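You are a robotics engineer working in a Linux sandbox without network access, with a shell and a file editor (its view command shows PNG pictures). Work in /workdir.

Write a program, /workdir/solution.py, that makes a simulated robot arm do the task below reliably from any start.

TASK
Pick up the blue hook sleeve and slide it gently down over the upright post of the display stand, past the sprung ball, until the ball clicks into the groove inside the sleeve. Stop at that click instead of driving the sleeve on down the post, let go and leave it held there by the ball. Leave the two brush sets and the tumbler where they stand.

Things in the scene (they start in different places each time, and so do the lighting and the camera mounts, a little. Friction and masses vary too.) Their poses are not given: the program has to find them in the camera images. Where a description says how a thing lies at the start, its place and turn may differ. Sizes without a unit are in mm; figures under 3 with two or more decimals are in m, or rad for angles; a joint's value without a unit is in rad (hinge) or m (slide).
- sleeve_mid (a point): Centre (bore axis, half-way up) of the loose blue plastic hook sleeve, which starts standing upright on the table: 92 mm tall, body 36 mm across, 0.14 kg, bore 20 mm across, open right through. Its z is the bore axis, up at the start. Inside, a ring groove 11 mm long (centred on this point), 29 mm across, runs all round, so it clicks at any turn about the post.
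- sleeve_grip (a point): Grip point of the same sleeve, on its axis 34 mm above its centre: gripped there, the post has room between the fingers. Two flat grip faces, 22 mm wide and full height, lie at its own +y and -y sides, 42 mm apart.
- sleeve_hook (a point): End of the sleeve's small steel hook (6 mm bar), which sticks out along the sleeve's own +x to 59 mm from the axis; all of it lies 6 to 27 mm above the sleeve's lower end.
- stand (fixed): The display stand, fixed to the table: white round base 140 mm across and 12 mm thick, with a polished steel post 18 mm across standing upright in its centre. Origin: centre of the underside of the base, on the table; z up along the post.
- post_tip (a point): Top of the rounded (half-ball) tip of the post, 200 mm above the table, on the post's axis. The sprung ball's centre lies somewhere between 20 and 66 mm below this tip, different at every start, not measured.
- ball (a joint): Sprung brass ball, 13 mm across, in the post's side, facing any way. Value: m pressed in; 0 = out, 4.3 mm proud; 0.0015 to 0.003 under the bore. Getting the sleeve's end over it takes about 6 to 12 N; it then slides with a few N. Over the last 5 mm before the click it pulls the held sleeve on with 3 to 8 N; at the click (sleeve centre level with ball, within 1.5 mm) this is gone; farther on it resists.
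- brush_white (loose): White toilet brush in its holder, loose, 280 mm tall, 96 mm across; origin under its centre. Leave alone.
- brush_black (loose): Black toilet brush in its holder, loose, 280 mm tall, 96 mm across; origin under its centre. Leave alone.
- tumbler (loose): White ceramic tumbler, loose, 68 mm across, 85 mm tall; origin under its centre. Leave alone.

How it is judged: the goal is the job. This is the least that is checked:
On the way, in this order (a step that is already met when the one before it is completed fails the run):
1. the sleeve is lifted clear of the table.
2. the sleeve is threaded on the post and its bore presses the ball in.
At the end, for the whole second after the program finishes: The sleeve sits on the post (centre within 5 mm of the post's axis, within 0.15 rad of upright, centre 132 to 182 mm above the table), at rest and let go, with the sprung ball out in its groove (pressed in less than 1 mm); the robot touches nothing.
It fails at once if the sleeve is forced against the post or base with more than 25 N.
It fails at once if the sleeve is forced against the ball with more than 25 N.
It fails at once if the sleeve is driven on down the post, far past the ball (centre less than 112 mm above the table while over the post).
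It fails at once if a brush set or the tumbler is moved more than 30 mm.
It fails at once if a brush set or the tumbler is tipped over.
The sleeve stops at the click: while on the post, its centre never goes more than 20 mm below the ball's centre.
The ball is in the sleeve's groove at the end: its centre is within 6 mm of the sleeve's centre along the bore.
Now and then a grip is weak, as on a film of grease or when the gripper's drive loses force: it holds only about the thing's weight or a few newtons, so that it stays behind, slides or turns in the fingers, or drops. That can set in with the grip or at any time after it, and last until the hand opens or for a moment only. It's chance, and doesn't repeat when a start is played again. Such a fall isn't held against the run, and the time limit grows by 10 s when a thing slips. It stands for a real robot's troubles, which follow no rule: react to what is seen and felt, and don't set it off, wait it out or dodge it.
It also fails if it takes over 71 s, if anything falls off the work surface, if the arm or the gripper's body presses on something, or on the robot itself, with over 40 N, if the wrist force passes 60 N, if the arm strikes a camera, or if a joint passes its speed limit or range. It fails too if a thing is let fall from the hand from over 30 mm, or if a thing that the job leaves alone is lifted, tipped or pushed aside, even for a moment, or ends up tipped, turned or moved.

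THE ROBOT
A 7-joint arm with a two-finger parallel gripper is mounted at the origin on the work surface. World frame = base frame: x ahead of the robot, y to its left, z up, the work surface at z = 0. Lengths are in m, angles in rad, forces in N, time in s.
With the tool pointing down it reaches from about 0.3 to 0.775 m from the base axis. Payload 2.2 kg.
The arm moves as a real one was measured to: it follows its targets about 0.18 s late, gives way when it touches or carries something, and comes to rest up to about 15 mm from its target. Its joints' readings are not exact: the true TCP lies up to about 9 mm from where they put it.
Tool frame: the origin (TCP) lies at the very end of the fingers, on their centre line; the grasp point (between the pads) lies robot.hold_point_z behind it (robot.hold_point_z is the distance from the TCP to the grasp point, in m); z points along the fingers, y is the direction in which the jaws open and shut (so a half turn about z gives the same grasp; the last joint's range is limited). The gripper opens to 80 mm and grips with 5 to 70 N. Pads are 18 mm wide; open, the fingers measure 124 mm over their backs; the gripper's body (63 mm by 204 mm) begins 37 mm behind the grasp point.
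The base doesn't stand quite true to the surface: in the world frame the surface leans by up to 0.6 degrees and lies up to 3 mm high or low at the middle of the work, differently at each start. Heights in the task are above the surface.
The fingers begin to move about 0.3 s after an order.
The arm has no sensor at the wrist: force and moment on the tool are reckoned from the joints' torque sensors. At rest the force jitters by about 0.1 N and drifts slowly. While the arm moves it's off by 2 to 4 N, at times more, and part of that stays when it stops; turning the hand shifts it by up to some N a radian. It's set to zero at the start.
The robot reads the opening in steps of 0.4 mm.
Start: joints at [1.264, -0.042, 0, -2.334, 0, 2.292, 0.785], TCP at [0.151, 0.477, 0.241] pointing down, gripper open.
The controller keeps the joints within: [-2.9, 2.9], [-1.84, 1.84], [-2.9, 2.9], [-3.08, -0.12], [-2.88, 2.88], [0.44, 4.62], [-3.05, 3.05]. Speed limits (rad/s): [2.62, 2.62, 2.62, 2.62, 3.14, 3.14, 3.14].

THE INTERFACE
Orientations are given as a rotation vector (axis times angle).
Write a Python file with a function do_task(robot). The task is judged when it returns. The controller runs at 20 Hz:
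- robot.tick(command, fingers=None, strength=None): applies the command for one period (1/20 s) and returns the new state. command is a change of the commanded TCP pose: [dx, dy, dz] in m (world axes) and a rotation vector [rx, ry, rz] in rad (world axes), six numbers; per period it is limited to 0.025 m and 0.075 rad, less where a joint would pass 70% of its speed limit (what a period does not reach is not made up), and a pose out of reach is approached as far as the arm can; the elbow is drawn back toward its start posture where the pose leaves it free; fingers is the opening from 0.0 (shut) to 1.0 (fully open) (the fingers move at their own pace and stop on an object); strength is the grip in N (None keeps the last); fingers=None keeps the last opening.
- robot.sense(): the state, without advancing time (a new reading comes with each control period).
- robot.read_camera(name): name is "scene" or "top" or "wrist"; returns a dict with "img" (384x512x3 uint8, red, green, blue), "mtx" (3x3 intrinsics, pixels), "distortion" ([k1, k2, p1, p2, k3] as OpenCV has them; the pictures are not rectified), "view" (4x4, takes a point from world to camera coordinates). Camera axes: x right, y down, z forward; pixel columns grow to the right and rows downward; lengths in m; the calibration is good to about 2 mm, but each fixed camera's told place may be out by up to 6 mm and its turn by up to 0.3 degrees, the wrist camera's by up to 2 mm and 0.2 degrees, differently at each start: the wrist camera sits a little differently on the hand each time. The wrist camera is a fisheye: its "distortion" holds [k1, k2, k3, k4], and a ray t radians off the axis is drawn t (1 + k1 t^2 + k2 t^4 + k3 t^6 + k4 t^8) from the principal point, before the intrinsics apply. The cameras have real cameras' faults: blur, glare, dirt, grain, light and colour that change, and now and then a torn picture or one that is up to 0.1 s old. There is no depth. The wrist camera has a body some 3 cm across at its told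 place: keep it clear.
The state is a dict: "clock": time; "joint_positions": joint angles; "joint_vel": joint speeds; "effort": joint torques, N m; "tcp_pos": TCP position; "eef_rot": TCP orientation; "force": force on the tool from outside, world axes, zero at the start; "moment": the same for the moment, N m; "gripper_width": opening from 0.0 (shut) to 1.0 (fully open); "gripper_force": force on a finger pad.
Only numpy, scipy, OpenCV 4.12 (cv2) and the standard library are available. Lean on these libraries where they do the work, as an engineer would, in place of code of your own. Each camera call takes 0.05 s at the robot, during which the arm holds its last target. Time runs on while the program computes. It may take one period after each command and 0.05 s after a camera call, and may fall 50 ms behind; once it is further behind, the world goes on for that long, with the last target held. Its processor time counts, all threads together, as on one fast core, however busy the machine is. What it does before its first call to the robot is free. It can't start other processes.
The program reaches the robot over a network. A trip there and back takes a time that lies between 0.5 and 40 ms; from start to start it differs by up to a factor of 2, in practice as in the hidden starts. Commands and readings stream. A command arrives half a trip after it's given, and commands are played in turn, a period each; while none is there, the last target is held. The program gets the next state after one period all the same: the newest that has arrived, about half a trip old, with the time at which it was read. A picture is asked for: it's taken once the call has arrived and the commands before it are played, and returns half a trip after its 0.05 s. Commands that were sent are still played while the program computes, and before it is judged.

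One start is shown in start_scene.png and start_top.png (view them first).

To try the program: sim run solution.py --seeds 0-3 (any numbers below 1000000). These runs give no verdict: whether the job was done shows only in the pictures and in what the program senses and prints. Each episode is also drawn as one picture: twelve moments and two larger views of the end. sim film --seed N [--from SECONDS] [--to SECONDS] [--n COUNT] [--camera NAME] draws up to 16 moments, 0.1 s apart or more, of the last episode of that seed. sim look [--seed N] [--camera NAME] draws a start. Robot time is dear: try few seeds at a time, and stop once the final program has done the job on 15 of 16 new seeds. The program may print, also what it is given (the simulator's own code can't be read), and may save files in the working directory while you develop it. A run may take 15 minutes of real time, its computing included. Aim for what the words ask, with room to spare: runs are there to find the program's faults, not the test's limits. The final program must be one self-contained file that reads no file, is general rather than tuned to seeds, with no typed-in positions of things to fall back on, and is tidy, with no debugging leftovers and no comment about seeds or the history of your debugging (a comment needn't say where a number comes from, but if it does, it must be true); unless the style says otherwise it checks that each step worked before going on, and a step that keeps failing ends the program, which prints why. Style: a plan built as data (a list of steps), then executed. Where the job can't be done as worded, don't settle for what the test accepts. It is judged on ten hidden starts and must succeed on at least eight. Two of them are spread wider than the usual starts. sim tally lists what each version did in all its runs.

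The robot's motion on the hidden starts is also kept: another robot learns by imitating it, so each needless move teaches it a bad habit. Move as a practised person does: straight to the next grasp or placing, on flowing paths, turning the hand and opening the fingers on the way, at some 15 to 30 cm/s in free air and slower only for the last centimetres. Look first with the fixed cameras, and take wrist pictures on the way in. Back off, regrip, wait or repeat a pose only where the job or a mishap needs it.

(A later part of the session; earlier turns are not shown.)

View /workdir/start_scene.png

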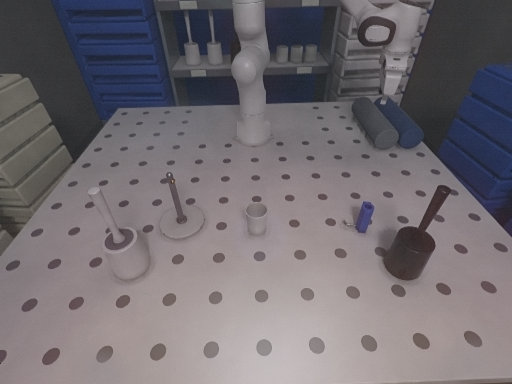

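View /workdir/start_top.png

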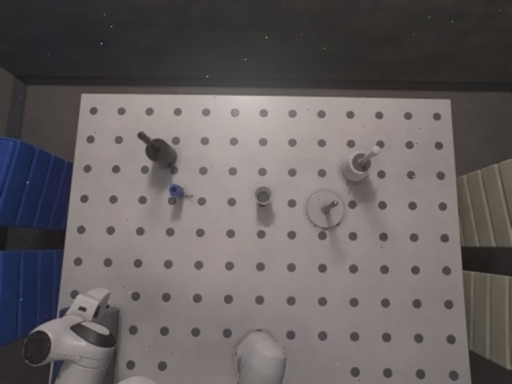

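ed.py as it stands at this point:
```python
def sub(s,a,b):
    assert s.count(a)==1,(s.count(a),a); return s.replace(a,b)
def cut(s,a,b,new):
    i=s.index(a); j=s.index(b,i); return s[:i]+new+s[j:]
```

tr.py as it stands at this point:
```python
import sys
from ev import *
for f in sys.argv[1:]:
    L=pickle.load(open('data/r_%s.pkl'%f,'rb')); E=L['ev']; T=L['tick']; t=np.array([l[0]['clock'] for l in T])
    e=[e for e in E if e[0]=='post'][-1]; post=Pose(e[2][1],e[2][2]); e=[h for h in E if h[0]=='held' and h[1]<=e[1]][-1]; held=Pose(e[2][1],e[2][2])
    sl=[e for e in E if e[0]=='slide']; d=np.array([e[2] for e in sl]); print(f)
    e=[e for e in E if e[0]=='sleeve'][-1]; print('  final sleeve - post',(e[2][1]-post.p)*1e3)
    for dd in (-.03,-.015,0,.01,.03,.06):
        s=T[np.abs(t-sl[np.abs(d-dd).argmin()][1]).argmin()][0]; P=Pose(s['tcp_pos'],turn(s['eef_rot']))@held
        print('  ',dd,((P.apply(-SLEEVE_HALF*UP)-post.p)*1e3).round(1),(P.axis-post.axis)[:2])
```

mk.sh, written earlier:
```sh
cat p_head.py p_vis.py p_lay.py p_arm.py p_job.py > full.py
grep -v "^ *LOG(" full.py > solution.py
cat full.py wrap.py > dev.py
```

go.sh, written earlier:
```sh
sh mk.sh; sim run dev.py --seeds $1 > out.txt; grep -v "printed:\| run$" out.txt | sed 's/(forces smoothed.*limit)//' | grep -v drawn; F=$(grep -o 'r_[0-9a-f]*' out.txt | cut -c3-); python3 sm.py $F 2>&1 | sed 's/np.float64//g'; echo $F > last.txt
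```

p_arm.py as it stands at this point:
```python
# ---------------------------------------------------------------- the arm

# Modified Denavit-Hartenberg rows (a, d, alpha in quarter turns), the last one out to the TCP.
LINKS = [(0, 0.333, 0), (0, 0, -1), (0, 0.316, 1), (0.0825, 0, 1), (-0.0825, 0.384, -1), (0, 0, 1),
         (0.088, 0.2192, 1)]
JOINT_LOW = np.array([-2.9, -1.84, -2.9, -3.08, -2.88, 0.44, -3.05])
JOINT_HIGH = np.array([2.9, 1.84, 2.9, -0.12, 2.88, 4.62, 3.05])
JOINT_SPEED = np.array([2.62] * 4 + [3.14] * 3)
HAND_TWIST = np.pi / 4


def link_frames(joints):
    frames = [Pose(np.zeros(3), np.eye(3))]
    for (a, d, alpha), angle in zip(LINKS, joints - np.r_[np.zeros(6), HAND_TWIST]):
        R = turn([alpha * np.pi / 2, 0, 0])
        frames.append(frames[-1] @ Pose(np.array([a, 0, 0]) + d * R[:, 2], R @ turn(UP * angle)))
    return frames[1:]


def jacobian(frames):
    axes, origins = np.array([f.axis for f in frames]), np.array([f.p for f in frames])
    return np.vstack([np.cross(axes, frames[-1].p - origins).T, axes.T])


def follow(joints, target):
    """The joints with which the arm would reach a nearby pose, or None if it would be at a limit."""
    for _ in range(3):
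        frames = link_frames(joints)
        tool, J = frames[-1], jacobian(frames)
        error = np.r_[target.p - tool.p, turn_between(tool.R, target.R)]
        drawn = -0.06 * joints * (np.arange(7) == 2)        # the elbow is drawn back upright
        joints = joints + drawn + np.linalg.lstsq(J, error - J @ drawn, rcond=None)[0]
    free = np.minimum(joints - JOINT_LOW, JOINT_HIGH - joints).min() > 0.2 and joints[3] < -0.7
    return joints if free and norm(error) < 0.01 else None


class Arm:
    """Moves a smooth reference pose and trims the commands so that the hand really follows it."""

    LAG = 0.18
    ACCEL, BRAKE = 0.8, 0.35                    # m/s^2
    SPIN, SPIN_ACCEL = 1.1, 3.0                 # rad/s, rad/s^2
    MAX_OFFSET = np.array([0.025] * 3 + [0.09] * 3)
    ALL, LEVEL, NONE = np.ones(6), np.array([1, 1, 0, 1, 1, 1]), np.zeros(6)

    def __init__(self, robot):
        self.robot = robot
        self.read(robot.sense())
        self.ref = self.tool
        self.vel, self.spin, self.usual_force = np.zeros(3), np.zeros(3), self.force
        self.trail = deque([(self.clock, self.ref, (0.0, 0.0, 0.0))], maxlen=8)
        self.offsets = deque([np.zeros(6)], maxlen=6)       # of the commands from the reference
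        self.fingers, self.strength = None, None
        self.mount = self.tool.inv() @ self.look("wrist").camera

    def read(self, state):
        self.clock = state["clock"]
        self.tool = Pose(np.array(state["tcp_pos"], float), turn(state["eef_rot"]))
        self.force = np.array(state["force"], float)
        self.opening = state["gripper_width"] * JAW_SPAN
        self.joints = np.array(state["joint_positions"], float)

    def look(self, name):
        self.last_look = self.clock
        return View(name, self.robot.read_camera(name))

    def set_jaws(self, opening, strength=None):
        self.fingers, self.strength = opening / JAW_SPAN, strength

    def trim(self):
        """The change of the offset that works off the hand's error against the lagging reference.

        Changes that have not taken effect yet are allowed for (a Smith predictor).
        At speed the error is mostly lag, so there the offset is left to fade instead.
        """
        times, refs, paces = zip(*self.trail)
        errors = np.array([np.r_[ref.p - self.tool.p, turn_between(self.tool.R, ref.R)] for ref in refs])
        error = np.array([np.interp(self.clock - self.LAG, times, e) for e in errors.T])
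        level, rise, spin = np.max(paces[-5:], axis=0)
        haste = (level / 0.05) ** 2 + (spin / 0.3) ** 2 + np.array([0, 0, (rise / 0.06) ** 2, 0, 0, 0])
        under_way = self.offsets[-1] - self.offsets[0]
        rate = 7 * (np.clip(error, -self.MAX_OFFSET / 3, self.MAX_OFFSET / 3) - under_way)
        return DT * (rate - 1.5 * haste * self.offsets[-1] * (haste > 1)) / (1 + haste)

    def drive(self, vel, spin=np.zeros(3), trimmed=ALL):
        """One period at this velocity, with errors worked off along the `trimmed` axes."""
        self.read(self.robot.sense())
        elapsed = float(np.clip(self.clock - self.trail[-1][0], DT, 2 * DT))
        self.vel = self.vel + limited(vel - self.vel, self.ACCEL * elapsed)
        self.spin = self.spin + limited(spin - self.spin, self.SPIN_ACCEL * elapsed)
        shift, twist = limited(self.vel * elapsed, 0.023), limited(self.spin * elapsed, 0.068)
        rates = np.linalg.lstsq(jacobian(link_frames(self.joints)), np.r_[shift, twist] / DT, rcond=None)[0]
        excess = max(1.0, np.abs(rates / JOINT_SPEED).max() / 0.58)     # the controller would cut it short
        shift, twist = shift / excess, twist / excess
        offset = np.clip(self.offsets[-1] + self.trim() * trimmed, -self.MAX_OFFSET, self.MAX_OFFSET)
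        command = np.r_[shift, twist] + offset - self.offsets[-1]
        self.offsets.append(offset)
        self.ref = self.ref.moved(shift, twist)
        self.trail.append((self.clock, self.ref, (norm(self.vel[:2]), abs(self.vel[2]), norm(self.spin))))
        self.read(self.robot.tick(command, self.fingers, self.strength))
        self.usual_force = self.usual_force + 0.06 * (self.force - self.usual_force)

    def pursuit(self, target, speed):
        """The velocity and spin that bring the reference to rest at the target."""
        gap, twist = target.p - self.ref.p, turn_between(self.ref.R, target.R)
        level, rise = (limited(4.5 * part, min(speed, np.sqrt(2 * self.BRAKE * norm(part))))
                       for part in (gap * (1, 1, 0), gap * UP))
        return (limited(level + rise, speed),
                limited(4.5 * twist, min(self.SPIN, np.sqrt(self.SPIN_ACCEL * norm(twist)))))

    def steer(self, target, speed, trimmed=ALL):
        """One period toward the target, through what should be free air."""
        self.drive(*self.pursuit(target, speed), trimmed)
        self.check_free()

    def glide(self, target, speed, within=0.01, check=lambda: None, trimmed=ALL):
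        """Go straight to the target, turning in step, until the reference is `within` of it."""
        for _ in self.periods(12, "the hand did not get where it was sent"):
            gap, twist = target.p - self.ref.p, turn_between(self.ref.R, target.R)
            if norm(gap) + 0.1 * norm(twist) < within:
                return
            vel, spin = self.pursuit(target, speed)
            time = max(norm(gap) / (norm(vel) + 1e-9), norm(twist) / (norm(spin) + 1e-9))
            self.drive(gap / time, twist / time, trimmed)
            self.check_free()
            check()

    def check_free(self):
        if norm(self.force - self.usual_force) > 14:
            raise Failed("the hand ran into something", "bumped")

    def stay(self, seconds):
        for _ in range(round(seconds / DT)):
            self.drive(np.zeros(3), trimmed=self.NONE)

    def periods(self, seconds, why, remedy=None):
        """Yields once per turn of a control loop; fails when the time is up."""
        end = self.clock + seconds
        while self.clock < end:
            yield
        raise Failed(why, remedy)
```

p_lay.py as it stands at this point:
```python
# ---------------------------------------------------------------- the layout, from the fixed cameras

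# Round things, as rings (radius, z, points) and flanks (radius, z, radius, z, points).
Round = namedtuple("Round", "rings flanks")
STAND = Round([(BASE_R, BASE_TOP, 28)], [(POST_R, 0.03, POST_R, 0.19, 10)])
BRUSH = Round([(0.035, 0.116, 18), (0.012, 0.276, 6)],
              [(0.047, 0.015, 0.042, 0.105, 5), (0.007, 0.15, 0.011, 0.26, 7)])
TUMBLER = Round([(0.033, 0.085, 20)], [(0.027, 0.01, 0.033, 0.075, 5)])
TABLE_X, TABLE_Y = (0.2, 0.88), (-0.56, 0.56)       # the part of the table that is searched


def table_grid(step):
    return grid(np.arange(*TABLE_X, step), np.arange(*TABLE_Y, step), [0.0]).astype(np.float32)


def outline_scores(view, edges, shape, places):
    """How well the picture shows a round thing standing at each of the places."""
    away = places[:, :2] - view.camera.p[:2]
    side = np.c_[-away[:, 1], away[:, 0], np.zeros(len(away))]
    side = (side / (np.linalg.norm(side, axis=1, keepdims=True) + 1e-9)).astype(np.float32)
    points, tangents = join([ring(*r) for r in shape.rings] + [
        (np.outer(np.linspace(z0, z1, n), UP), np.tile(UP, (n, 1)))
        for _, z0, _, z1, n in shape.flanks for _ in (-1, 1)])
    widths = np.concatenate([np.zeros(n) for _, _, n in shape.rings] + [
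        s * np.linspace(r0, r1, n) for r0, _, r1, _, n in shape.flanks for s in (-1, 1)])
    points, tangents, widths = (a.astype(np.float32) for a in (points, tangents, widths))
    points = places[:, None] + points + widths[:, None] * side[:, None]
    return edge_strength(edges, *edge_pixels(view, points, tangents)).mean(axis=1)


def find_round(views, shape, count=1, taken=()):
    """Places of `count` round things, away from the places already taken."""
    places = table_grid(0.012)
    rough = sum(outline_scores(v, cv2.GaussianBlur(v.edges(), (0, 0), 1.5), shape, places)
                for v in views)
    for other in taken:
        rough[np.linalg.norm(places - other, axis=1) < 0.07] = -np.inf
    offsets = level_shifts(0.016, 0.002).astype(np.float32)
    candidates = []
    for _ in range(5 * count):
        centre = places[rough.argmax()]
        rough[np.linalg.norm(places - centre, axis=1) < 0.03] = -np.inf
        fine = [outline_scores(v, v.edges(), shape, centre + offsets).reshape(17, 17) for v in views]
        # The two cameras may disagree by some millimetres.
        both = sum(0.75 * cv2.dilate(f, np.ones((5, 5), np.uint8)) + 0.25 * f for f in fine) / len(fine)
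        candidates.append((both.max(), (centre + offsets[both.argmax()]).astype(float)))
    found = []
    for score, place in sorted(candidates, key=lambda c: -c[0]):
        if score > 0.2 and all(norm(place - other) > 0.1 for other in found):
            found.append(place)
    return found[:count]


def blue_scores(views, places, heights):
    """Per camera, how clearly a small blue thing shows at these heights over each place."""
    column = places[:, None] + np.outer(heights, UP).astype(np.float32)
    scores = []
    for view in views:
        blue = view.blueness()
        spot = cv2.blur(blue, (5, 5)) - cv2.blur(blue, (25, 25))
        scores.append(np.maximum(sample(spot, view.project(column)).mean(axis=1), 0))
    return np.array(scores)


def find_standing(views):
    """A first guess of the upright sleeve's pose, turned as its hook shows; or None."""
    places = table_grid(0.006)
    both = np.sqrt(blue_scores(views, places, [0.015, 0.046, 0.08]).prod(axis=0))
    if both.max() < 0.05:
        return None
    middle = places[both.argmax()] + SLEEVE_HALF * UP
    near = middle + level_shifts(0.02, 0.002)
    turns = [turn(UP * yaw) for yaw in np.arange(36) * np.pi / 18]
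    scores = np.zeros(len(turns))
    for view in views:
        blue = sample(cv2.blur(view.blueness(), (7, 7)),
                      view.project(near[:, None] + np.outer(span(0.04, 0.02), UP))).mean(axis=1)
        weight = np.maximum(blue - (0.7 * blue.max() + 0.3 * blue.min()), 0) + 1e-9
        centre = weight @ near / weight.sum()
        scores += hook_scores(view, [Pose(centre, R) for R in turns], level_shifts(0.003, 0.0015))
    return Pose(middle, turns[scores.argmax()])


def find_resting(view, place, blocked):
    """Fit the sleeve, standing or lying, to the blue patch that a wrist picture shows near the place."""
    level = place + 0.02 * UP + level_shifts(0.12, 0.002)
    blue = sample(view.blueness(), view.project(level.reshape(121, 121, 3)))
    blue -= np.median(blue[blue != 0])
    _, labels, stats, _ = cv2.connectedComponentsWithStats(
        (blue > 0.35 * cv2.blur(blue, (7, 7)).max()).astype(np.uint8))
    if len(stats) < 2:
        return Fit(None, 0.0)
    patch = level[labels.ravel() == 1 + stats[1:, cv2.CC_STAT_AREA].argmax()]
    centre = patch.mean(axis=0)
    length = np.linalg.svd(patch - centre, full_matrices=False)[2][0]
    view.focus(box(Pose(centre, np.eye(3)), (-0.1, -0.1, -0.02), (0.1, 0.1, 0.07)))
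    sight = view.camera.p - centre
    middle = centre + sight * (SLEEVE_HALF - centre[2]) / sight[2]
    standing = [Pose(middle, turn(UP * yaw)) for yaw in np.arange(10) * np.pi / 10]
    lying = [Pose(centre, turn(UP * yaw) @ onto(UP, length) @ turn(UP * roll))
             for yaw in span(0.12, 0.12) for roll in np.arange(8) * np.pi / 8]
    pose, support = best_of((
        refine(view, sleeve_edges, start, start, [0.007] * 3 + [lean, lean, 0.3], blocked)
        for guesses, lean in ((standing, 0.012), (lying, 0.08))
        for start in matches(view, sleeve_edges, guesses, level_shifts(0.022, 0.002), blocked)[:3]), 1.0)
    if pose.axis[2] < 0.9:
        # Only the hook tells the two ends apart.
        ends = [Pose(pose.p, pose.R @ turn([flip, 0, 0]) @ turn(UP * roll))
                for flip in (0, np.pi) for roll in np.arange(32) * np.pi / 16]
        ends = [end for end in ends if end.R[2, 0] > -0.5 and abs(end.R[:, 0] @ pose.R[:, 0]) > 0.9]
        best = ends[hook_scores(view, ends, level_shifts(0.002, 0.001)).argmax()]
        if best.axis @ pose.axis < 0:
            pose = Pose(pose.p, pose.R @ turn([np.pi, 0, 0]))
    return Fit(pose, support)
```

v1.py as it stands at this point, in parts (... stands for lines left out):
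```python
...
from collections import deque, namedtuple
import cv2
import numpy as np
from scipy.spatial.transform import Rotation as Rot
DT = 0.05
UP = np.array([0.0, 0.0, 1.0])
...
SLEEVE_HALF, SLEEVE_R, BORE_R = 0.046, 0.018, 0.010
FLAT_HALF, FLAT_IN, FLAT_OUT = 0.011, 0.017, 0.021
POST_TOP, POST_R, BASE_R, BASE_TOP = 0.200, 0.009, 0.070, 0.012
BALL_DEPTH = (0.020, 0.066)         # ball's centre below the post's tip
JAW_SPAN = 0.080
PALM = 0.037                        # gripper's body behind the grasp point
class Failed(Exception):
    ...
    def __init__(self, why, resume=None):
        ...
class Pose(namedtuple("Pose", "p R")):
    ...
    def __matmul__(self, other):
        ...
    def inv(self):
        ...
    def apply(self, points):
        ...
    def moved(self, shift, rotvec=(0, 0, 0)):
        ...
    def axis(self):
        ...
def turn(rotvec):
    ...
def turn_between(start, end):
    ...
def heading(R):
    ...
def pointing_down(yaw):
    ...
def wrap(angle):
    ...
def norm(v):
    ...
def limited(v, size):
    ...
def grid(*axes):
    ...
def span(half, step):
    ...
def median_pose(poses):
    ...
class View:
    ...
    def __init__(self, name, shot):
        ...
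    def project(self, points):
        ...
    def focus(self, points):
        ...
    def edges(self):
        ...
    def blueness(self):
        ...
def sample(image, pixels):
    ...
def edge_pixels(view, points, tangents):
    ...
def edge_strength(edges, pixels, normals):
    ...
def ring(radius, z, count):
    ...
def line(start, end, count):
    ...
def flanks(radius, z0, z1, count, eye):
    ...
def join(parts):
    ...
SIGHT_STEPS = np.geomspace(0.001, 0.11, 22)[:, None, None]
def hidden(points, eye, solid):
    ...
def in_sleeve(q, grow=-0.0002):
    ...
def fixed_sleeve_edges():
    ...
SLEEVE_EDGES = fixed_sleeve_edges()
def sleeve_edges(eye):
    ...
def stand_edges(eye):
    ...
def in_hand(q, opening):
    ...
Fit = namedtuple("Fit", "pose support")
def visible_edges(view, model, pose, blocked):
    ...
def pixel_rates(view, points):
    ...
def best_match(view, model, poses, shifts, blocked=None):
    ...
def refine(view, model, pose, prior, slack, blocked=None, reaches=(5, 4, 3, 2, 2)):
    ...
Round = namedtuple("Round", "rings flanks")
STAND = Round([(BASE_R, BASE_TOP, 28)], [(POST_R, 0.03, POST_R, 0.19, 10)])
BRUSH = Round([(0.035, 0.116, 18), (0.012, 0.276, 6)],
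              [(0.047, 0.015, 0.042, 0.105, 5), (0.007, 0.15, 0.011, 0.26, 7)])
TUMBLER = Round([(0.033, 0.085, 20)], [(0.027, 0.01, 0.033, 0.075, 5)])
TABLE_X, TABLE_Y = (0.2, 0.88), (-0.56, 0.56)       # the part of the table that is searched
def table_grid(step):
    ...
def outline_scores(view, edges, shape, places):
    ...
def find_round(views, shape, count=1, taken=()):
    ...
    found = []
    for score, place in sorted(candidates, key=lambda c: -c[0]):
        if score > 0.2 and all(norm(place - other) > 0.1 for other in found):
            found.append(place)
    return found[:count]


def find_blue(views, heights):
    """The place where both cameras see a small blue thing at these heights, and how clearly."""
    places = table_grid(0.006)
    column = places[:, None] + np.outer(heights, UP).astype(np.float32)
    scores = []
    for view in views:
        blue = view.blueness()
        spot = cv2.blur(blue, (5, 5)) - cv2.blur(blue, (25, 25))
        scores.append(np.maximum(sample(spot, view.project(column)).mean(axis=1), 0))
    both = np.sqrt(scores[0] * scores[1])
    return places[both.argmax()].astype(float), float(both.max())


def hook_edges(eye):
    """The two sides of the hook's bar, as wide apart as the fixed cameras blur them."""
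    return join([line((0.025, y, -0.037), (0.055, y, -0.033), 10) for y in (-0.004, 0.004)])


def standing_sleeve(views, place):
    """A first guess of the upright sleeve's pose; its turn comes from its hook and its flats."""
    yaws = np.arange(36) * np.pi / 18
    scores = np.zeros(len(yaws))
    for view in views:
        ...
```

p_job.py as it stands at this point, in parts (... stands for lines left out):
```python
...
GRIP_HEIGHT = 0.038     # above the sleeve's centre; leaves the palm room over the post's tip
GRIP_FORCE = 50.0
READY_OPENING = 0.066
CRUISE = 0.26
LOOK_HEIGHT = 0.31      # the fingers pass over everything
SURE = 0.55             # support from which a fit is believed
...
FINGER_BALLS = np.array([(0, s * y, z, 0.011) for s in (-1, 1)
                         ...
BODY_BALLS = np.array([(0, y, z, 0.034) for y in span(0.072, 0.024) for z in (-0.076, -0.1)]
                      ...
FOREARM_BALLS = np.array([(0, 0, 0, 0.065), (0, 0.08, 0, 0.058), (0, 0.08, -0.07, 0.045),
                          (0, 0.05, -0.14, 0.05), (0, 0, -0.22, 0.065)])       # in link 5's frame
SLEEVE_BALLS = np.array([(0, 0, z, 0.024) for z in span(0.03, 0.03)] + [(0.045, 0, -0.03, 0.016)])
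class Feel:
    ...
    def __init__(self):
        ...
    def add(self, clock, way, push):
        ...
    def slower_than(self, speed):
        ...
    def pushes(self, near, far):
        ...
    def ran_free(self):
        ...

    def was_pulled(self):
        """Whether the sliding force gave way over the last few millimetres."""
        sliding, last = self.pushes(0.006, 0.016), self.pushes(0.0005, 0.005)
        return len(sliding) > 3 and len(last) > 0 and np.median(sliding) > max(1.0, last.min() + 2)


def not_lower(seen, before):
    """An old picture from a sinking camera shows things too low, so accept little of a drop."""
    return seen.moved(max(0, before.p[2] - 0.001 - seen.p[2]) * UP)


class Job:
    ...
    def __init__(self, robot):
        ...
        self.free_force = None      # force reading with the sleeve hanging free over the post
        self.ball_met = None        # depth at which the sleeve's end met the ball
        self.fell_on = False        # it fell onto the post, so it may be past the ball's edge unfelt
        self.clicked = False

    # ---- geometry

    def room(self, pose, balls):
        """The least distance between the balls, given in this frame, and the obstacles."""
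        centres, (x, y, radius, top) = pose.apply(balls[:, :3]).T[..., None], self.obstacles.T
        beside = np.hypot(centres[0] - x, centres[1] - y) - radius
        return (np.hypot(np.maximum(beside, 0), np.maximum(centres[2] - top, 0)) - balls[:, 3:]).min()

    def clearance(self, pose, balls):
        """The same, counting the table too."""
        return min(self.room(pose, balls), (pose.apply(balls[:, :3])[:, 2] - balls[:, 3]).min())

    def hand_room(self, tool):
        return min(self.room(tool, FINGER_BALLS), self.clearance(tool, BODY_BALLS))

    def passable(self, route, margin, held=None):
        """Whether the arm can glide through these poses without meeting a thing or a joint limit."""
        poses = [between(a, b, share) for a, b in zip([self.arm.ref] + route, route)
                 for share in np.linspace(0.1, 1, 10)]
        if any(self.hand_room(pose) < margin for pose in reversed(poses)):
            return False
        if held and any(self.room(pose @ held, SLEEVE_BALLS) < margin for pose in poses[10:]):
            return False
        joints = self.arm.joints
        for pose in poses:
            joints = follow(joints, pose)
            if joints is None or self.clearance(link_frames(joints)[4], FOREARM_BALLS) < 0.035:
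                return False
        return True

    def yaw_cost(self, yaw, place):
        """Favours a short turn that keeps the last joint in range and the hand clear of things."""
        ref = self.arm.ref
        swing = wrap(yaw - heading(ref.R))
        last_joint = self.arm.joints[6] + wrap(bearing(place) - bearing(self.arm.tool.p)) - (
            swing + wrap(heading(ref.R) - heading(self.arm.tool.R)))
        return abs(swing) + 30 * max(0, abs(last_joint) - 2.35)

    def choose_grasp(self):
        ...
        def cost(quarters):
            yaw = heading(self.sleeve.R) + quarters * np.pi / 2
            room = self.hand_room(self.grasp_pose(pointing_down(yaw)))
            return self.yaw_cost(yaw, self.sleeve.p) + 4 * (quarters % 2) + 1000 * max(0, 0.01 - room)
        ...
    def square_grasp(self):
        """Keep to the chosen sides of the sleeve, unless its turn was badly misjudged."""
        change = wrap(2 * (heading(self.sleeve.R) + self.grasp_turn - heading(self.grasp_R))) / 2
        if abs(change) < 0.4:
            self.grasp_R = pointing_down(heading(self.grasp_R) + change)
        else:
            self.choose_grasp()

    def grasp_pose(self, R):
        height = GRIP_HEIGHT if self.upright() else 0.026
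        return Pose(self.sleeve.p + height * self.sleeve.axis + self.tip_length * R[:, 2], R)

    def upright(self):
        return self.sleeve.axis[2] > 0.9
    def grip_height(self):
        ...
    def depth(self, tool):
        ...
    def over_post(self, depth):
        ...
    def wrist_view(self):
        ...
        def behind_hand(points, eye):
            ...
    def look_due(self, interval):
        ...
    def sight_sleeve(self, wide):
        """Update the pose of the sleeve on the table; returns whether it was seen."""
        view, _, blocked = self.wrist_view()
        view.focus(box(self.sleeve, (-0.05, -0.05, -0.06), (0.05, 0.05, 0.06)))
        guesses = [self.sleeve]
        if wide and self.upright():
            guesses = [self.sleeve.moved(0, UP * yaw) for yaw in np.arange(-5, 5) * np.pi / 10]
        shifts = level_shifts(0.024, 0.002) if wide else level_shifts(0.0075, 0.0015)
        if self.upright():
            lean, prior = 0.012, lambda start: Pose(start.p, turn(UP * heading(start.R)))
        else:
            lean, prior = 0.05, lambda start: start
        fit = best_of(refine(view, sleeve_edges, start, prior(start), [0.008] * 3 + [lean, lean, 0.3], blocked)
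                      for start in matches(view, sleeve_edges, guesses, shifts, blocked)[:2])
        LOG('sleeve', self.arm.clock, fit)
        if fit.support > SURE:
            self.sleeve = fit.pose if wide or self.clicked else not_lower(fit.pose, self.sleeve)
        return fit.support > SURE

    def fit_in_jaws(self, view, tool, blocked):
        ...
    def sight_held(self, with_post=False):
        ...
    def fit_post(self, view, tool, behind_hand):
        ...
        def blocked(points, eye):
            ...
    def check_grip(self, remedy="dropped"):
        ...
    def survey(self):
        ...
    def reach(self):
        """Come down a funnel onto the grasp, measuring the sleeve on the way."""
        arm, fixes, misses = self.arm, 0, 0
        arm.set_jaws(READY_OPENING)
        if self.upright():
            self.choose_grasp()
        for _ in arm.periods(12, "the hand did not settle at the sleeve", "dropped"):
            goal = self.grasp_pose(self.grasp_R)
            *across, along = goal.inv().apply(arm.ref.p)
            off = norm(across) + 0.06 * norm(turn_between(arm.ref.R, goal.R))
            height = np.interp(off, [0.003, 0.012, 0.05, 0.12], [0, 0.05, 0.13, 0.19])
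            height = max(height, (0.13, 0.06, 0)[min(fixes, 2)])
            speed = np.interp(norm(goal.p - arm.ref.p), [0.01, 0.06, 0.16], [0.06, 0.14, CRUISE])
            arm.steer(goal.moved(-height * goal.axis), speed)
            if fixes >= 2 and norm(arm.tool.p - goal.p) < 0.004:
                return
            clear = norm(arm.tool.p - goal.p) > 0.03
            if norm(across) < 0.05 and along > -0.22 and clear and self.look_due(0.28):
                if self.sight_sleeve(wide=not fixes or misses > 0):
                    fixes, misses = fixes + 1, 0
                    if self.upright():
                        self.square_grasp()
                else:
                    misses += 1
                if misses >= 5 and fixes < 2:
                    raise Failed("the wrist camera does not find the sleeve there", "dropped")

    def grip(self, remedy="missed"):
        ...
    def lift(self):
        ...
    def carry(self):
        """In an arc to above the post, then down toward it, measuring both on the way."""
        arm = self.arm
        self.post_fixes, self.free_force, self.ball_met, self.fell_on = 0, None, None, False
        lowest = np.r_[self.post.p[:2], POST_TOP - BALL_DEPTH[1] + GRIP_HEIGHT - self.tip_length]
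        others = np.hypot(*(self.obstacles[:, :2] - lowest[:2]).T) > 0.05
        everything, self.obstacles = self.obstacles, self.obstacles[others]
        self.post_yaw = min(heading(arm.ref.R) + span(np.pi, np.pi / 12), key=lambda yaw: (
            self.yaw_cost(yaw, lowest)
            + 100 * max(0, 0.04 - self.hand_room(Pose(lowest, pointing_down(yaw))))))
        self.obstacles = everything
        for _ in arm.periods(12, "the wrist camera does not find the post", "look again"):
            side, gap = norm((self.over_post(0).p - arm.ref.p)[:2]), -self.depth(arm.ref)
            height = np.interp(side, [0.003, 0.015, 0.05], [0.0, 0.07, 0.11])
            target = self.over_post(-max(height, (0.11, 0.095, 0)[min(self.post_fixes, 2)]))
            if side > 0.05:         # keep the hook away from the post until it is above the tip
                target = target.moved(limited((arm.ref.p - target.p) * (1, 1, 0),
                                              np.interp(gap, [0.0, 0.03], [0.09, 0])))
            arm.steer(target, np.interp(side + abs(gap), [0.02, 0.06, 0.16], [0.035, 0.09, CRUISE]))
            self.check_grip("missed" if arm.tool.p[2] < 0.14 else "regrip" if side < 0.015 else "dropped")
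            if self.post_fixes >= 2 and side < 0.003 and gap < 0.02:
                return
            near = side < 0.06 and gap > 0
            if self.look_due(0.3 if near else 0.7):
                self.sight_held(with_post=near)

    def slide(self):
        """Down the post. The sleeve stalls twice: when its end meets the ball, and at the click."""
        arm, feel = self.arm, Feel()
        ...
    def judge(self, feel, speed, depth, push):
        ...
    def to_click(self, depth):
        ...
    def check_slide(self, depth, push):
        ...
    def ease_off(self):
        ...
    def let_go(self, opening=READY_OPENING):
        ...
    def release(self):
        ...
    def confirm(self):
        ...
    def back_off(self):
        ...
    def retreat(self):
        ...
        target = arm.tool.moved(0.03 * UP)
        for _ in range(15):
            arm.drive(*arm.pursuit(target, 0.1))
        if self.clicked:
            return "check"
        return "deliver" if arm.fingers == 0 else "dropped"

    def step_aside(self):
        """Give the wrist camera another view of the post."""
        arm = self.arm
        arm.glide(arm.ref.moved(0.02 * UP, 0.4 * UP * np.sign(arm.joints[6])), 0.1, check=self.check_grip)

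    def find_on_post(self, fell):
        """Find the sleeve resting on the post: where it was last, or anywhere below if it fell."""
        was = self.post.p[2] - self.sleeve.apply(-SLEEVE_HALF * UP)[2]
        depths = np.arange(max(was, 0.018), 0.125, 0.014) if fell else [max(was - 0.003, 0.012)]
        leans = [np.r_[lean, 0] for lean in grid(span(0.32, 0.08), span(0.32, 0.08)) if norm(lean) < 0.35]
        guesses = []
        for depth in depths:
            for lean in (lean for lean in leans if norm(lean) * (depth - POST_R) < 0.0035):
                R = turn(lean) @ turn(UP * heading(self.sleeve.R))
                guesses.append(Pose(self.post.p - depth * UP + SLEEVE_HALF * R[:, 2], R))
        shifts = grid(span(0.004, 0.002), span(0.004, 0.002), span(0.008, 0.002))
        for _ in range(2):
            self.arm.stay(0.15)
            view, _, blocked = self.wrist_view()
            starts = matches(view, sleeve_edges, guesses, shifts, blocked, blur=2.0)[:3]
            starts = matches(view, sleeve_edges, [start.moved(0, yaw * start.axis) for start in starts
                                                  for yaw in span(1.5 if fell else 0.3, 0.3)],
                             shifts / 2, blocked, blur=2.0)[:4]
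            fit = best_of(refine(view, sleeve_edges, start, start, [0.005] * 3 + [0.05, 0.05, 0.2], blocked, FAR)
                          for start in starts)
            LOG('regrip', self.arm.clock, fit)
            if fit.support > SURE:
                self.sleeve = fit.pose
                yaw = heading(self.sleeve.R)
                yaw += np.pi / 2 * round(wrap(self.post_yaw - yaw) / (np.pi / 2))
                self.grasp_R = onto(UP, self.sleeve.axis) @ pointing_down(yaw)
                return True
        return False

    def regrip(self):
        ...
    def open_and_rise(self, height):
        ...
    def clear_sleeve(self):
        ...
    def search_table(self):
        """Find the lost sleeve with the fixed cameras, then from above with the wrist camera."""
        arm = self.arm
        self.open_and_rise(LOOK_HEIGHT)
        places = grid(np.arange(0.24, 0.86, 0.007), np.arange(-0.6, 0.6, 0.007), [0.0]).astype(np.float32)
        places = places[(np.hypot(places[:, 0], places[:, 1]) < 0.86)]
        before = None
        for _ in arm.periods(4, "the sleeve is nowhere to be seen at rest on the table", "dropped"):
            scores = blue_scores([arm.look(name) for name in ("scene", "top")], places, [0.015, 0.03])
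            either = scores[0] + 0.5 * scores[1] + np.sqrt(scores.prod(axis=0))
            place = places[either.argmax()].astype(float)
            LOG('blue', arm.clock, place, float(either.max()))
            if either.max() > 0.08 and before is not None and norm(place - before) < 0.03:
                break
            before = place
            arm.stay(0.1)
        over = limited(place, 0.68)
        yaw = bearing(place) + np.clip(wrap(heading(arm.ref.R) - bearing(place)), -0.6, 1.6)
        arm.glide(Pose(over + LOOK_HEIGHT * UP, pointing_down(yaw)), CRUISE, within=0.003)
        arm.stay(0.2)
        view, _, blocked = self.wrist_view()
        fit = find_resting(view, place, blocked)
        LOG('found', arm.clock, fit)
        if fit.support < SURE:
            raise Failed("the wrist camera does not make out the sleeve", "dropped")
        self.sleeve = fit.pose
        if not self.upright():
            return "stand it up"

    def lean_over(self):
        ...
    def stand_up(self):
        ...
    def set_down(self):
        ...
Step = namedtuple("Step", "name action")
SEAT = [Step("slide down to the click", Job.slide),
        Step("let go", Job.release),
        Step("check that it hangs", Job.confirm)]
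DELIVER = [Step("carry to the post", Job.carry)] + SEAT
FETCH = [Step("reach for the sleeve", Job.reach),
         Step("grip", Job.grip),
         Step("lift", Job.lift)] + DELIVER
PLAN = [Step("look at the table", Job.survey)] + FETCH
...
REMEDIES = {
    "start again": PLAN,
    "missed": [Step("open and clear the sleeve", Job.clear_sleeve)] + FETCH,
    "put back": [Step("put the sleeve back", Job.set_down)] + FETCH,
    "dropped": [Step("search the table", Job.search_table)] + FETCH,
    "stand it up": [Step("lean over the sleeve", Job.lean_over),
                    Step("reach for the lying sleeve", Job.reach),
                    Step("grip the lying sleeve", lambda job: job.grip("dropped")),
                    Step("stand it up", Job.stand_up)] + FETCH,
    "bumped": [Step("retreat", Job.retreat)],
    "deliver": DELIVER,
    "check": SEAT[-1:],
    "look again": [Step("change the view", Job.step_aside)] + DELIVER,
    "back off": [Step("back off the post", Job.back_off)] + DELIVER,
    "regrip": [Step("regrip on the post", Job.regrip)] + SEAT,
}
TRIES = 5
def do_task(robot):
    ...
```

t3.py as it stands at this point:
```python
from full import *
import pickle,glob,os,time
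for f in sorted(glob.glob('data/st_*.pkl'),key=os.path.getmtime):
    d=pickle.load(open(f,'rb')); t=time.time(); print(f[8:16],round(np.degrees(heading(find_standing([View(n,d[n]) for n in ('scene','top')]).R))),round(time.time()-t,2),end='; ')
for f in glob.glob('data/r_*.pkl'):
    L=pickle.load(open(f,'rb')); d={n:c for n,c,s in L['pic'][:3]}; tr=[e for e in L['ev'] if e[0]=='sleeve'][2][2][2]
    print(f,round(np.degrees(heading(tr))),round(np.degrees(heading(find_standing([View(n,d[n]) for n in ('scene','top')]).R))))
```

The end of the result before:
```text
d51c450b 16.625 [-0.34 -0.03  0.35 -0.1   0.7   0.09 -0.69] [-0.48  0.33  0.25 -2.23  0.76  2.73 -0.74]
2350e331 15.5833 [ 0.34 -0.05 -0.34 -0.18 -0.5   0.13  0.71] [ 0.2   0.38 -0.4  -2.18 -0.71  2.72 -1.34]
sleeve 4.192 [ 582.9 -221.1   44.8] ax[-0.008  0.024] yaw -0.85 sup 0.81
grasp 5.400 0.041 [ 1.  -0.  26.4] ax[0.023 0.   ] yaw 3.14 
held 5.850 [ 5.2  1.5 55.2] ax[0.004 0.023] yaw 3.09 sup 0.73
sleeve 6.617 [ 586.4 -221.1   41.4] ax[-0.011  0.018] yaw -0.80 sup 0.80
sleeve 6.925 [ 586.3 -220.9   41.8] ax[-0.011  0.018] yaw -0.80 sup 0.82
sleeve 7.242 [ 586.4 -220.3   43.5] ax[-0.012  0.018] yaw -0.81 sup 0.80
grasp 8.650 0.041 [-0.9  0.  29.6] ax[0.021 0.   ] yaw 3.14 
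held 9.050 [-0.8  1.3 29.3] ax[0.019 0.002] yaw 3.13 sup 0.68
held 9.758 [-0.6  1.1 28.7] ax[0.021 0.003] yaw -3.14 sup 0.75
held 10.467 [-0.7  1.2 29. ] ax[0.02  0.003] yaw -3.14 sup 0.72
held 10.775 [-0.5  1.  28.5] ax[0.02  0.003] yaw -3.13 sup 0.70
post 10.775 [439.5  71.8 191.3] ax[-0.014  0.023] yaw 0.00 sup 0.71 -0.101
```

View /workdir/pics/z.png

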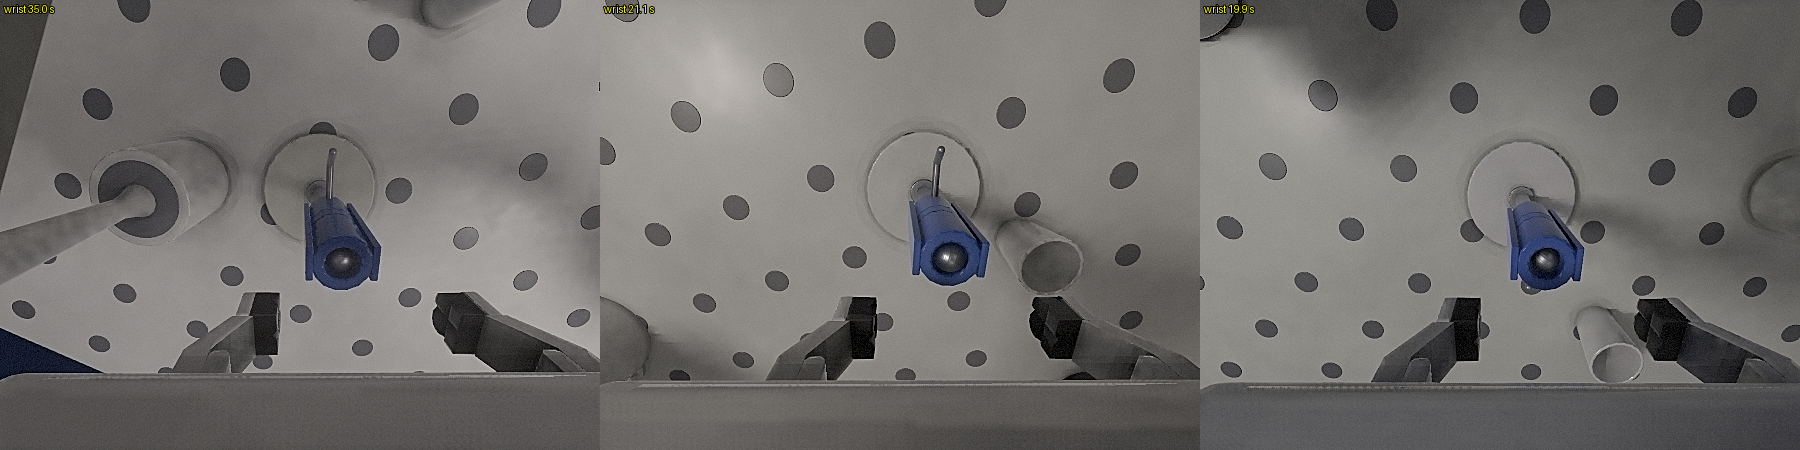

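```bash
cd /workdir; python3 - <<'E'
from ed import *
s=open('p_arm.py').read()
s=s.replace(".max() / 0.58) ",".max() / 0.52) ")
s=sub(s,"class Arm:",'''def highest(place):
    """How high the TCP can be held over this place, pointing down, short of a stretched arm."""
    shoulder, (offset, hand, _) = LINKS[0][1], LINKS[-1]
    return shoulder - hand + np.sqrt(max(0.0, 0.705 ** 2 - (norm(place[:2]) - offset) ** 2))


class Arm:''')
open('p_arm.py','w').write(s)
s=open('p_lay.py').read()
s=cut(s,"def blue_scores","def find_standing",'''def find_blue(views, heights):
    """The place over which a small blue thing shows at these heights, or None.

    One camera is enough if the other's view is blocked, but their agreement counts for more.
    """
    places = table_grid(0.006)
    column = places[:, None] + np.outer(heights, UP).astype(np.float32)
    scores = []
    for view in views:
        blue = view.blueness()
        spot = cv2.blur(blue, (5, 5)) - cv2.blur(blue, (25, 25))
        scores.append(np.maximum(sample(spot, view.project(column)).mean(axis=1), 0))
    total = np.sqrt(scores[0] * scores[1]) + 0.5 * (scores[0] + scores[1])
    LOG('blue', 0.0, float(total.max()), float(total[np.linalg.norm(places - places[total.argmax()], axis=1) > 0.13].max()))
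    return places[total.argmax()].astype(float) if total.max() > 0.06 else None


''')
s=cut(s,"    places = table_grid(0.006)\n    both","    near = middle","""    place = find_blue(views, [0.015, 0.046, 0.08])
    if place is None:
        return None
    middle = place + SLEEVE_HALF * UP
""")
s=sub(s,"(0.2, 0.88), (-0.56, 0.56)","(0.25, 0.88), (-0.56, 0.56)")
s=sub(s,"    found = []\n    for score","    LOG('round', 0.0, [(round(float(a), 2), round(norm(b - max(candidates, key=lambda c: c[0])[1]), 2)) for a, b in sorted(candidates, key=lambda c: -c[0])[:5]])\n    found = []\n    for score")
open('p_lay.py','w').write(s)

s=open('p_job.py').read()
s=cut(s,"        places = grid(np.arange(0.24","        over = limited","""        before = None
        for _ in arm.periods(4, "the sleeve is nowhere to be seen at rest on the table", "dropped"):
            place = find_blue([arm.look(name) for name in ("scene", "top")], [0.015, 0.03])
            if place is not None and before is not None and norm(place - before) < 0.03:
                break
            before = place
            arm.stay(0.1)
""")
s=sub(s,"    def yaw_cost(",'''    def steer_clear(self, target, speed, least_room=0.02):
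        """One period toward the target, but staying high, or rising, where a thing is in the way."""
        ref = self.arm.ref
        ahead = ref.moved(limited(target.p - ref.p, 0.09), limited(turn_between(ref.R, target.R), 0.4))
        needed = min(least_room, self.hand_room(ref)) - 0.003
        if self.hand_room(ahead) < needed:
            if self.hand_room(Pose(np.r_[ahead.p[:2], ref.p[2]], ahead.R)) >= needed:
                target = Pose(np.r_[target.p[:2], ref.p[2]], target.R)
            else:
                target = ref.moved(0.06 * UP)
            LOG('avoid', self.arm.clock)
        self.arm.steer(target, speed)

    def yaw_cost(''')
s=sub(s,"""            arm.steer(goal.moved(-height * goal.axis), speed)
            if fixes >= 2 and norm(arm.tool.p - goal.p) < 0.004:
                return
            clear = norm(arm.tool.p - goal.p) > 0.03
""","""            if self.upright():
                self.steer_clear(goal.moved(-height * goal.axis), speed, min(0.02, self.hand_room(goal)))
            else:
                arm.steer(goal.moved(-height * goal.axis), speed)
            left = goal.inv().apply(arm.tool.p)
            if fixes >= 2 and norm(left[:2]) < 0.0035 and norm(left) < 0.008:
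                return              # the hand settles while the fingers start to close
            clear = norm(left) > 0.03
""")
s=cut(s,"        lowest = np.r_[self.post","            if side > 0.05:","""        self.choose_post_yaw()
        top = np.clip(highest(self.post.p) - self.over_post(0).p[2], 0.045, 0.11)
        misses = 0
        for _ in arm.periods(12, "the hand did not settle over the post", "look again"):
            side, gap = norm((self.over_post(0).p - arm.ref.p)[:2]), -self.depth(arm.ref)
            height = max(np.interp(side, [0.003, 0.015, 0.05], [0.0, 0.07, 0.11]),
                         (0.11, 0.095, 0)[min(self.post_fixes, 2)])
            target = self.over_post(-min(height, top))
""")
s=sub(s,"arm.steer(target, np.interp(side + abs(gap)","self.steer_clear(target, np.interp(side + abs(gap)")
s=sub(s,"""                self.sight_held(with_post=near)
""","""                self.sight_held(with_post=near)
                misses += near and self.post_fixes < 2
                if misses > 7:
                    raise Failed("the wrist camera does not find the post", "look again")
""")
s=sub(s,"    def grasp_pose(self, R):",'''    def choose_post_yaw(self):
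        """The heading for the hand over the post, with room for its body all the way down."""
        lowest = self.post.p + (GRIP_HEIGHT - self.tip_length - BALL_DEPTH[1]) * UP
        others = self.obstacles[np.hypot(*(self.obstacles[:, :2] - lowest[:2]).T) > 0.05]

        def cost(yaw):
            spare = room(Pose(lowest, pointing_down(yaw)), BODY_BALLS, others)
            return self.yaw_cost(yaw, lowest) + 100 * max(0, 0.04 - spare)
        self.post_yaw = min(heading(self.arm.ref.R) + span(np.pi, np.pi / 12), key=cost)

    def grasp_pose(self, R):''')
s=cut(s,"    def room(self","    def passable",'''    def clearance(self, pose, balls):
        """The least distance of the balls from the obstacles and from the table."""
        over_table = pose.apply(balls[:, :3])[:, 2] - balls[:, 3]
        return min(room(pose, balls, self.obstacles), over_table.min())

    def hand_room(self, tool):
        return min(room(tool, FINGER_BALLS, self.obstacles), self.clearance(tool, BODY_BALLS))

''')
s=sub(s,"self.room(pose @ held, SLEEVE_BALLS)","room(pose @ held, SLEEVE_BALLS, self.obstacles)")
s=sub(s,"""            room = self.hand_room(self.grasp_pose(pointing_down(yaw)))""","""            spare = self.hand_room(self.grasp_pose(pointing_down(yaw)))""").replace("0.01 - room)","0.01 - spare)")
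s=sub(s,"def not_lower(",'''def room(pose, balls, obstacles):
    """The least distance between the balls, given in this frame, and upright cylinders."""
    centres, (x, y, radius, top) = pose.apply(balls[:, :3]).T[..., None], obstacles.T
    beside = np.maximum(np.hypot(centres[0] - x, centres[1] - y) - radius, 0)
    return (np.hypot(beside, np.maximum(centres[2] - top, 0)) - balls[:, 3:]).min(initial=np.inf)


def not_lower(''')
s=cut(s,"    def step_aside(self):","    def find_on_post",'''    def step_aside(self):
        """Give the wrist camera another view of the post, and ask the fixed cameras again."""
        arm = self.arm
        arm.glide(arm.ref.moved(0, 0.4 * UP * np.sign(arm.joints[6])), 0.1, check=self.check_grip)
        for stand in find_round([arm.look(name) for name in ("scene", "top")], STAND):
            self.post = Pose(stand + POST_TOP * UP, np.eye(3))

''')
open('p_job.py','w').write(s)
E
sh mk.sh; cat > t8.py <<'E'
import full as S,pickle,glob
from full import *
ev=[]; S.LOG=lambda *a:ev.append(a[2:])
for f in sorted(glob.glob('data/st_*.pkl'))+['data/r_2350e331.pkl']:
    d=pickle.load(open(f,'rb')); d=d if 'scene' in d else {n:c for n,c,s in d['pic'][:3]}; vs=[View(n,d[n]) for n in ('scene','top')]; ev.clear()
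    b=find_round(vs,BRUSH,2); st=find_round(vs,STAND,1,b); tu=find_round(vs,TUMBLER,1,b+st); find_standing(vs)
    far=lambda l:(l[0][0],max([a for a,d in l if d>.05]+[0]))
    print(len(b),[a for a,d in ev[0][0]],far(ev[1][0]),far(ev[2][0]),np.round(ev[3],2))
E
python3 t8.py; echo '{}' > faults.json; sh go.sh 20-23; for f in $(cat last.txt); do python3 an.py data/r_$f.pkl | grep -c avoid; done; python3 tr.py $(cat last.txt)
```

View /workdir/pics/p.png

```text
2 [0.6, 0.54, 0.51, 0.22, 0.21] (0.48, 0.23) (0.57, 0.36) [0.35 0.14]
2 [0.56, 0.56, 0.47, 0.32, 0.19] (0.43, 0.19) (0.5, 0.34) [0.55 0.07]
2 [0.64, 0.55, 0.21, 0.17, 0.17] (0.45, 0.18) (0.49, 0.34) [0.65 0.05]
2 [0.61, 0.51, 0.45, 0.24, 0.19] (0.48, 0.2) (0.5, 0.29) [0.66 0.04]
2 [0.64, 0.51, 0.29, 0.21, 0.2] (0.41, 0.19) (0.59, 0.38) [0.5  0.07]
2 [0.6, 0.55, 0.33, 0.2, 0.18] (0.51, 0.18) (0.53, 0.37) [0.65 0.05]
2 [0.62, 0.45, 0.19, 0.19, 0.18] (0.55, 0.21) (0.52, 0.33) [0.64 0.04]
2 [0.6, 0.52, 0.39, 0.29, 0.17] (0.46, 0.17) (0.53, 0.33) [0.55 0.06]
2 [0.51, 0.49, 0.46, 0.36, 0.17] (0.43, 0.19) (0.53, 0.31) [0.54 0.03]
2 [0.63, 0.5, 0.31, 0.2, 0.17] (0.51, 0.2) (0.52, 0.3) [0.63 0.06]
2 [0.65, 0.6, 0.29, 0.17, 0.16] (0.37, 0.2) (0.55, 0.45) [0.37 0.07]
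2 [0.6, 0.5, 0.35, 0.19, 0.16] (0.5, 0.19) (0.5, 0.36) [0.6  0.06]
2 [0.63, 0.54, 0.51, 0.34, 0.2] (0.57, 0.2) (0.53, 0.32) [0.63 0.03]
seed 20: ran (19.7 s, 0.22 s of it while the program computed)
  peaks : {'wrist_N': 7.0, 'joint_speed': 0.22}
    5.1 s, 'lift': the sleeve is sliding out of the fingers.
    5.3 s, 'put the sleeve back': the sleeve slipped out of the fingers.
    Done: the sleeve hangs on the ball, its centre 51 mm below the post's tip.
    data/r_d07a878b.pkl end 18.3417
seed 21: ran (16.52 s, 0.09 s of it while the program computed)
  peaks : {'wrist_N': 5.59, 'joint_speed': 0.28}
    Done: the sleeve hangs on the ball, its centre 34 mm below the post's tip.
    data/r_8eb1d059.pkl end 15.1667
seed 22: ran (16.24 s)
  peaks : {'wrist_N': 7.92, 'joint_speed': 0.2}
    Done: the sleeve hangs on the ball, its centre 62 mm below the post's tip.
    data/r_d4e4f26a.pkl end 14.8917
seed 23: ran (16.58 s, 0.08 s of it while the program computed)
  peaks : {'wrist_N': 6.11, 'joint_speed': 0.46}
    Done: the sleeve hangs on the ball, its centre 46 mm below the post's tip.
    data/r_a91b20a9.pkl end 15.2333
d07a878b t grasp 4.7 slide 11.6 | held [ 1.1  1.2 27.7] z 27.4..42.3 | minsup 0.55 0.73 0.87 | pre 0.5 max 8.3 ball [(46.2)] travel/push [(51.2, 1.6)]
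8eb1d059 t grasp 5.4 slide 9.3 | held [-2.   0.7 26. ] z 25.5..26.1 | minsup 0.72 0.68 0.83 | pre 0.9 max 7.0 ball [(27.9)] travel/push [(51.4, 2.5)]
d4e4f26a t grasp 4.3 slide 7.9 | held [-1.7  1.  28.7] z 28.5..29.7 | minsup 0.75 0.71 0.82 | pre 1.1 max 9.3 ball [(55.2)] travel/push [(51.2, 3.1)]
a91b20a9 t grasp 5.0 slide 8.6 | held [-0.3  0.9 28.4] z 27.9..28.7 | minsup 0.63 0.66 0.72 | pre 1.3 max 8.1 ball [(40.2)] travel/push [(52.2, 1.7)]
0
0
0
0
d07a878b
  final sleeve - post [  1.345   3.046 -51.135]
   -0.03 [-1.5 -0.  19.4] [ 0.003 -0.008]
   -0.015 [-1.   0.1 14.7] [ 0.001 -0.006]
   0 [-0.3  0.1  0.5] [ 0.001 -0.002]
   0.01 [  0.1   1.4 -10.4] [ 0.    -0.003]
   0.03 [ -0.    1.8 -30.2] [ 0.    -0.003]
   0.06 [  2.    2.7 -59.6] [-0.012  0.004]
8eb1d059
  final sleeve - post [ -0.874  -0.051 -33.941]
   -0.03 [ 0.  -0.7 19.5] [0.002 0.   ]
   -0.015 [-0.5 -0.5 14.3] [0.001 0.   ]
   0 [-0. -0. -0.] [-0.    -0.001]
   0.01 [-0.   0.  -9.9] [-0.    -0.001]
   0.03 [ -1.    0.1 -30.2] [-0.003 -0.001]
   0.06 [ -1.1   0.1 -59.6] [-0.003 -0.002]
d4e4f26a
  final sleeve - post [  1.744   4.395 -61.987]
   -0.03 [-1.1 -2.1 18.4] [0.005 0.003]
   -0.015 [-1.2 -1.4 15.5] [0.004 0.003]
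   0 [-0.   0.  -0.1] [-0.  0.]
   0.01 [  0.6   1.8 -10.5] [-0.001 -0.001]
   0.03 [  1.    2.4 -30.6] [ 0.    -0.001]
   0.06 [  2.1   4.  -61. ] [-0.005 -0.002]
a91b20a9
  final sleeve - post [ -2.439   1.796 -46.462]
   -0.03 [ 3.3 -1.2 16.1] [ 0.005 -0.001]
   -0.015 [ 2.9 -1.2 14.2] [ 0.005 -0.001]
   0 [ 0.   0.5 -0.4] [ 0.001 -0.002]
   0.01 [-1.2  0.7 -9.9] [-0.001 -0.002]
   0.03 [ -1.8   1.6 -30.1] [-0.009 -0.004]
   0.06 [ -1.4   2.2 -61.2] [-0.012 -0.005]
```

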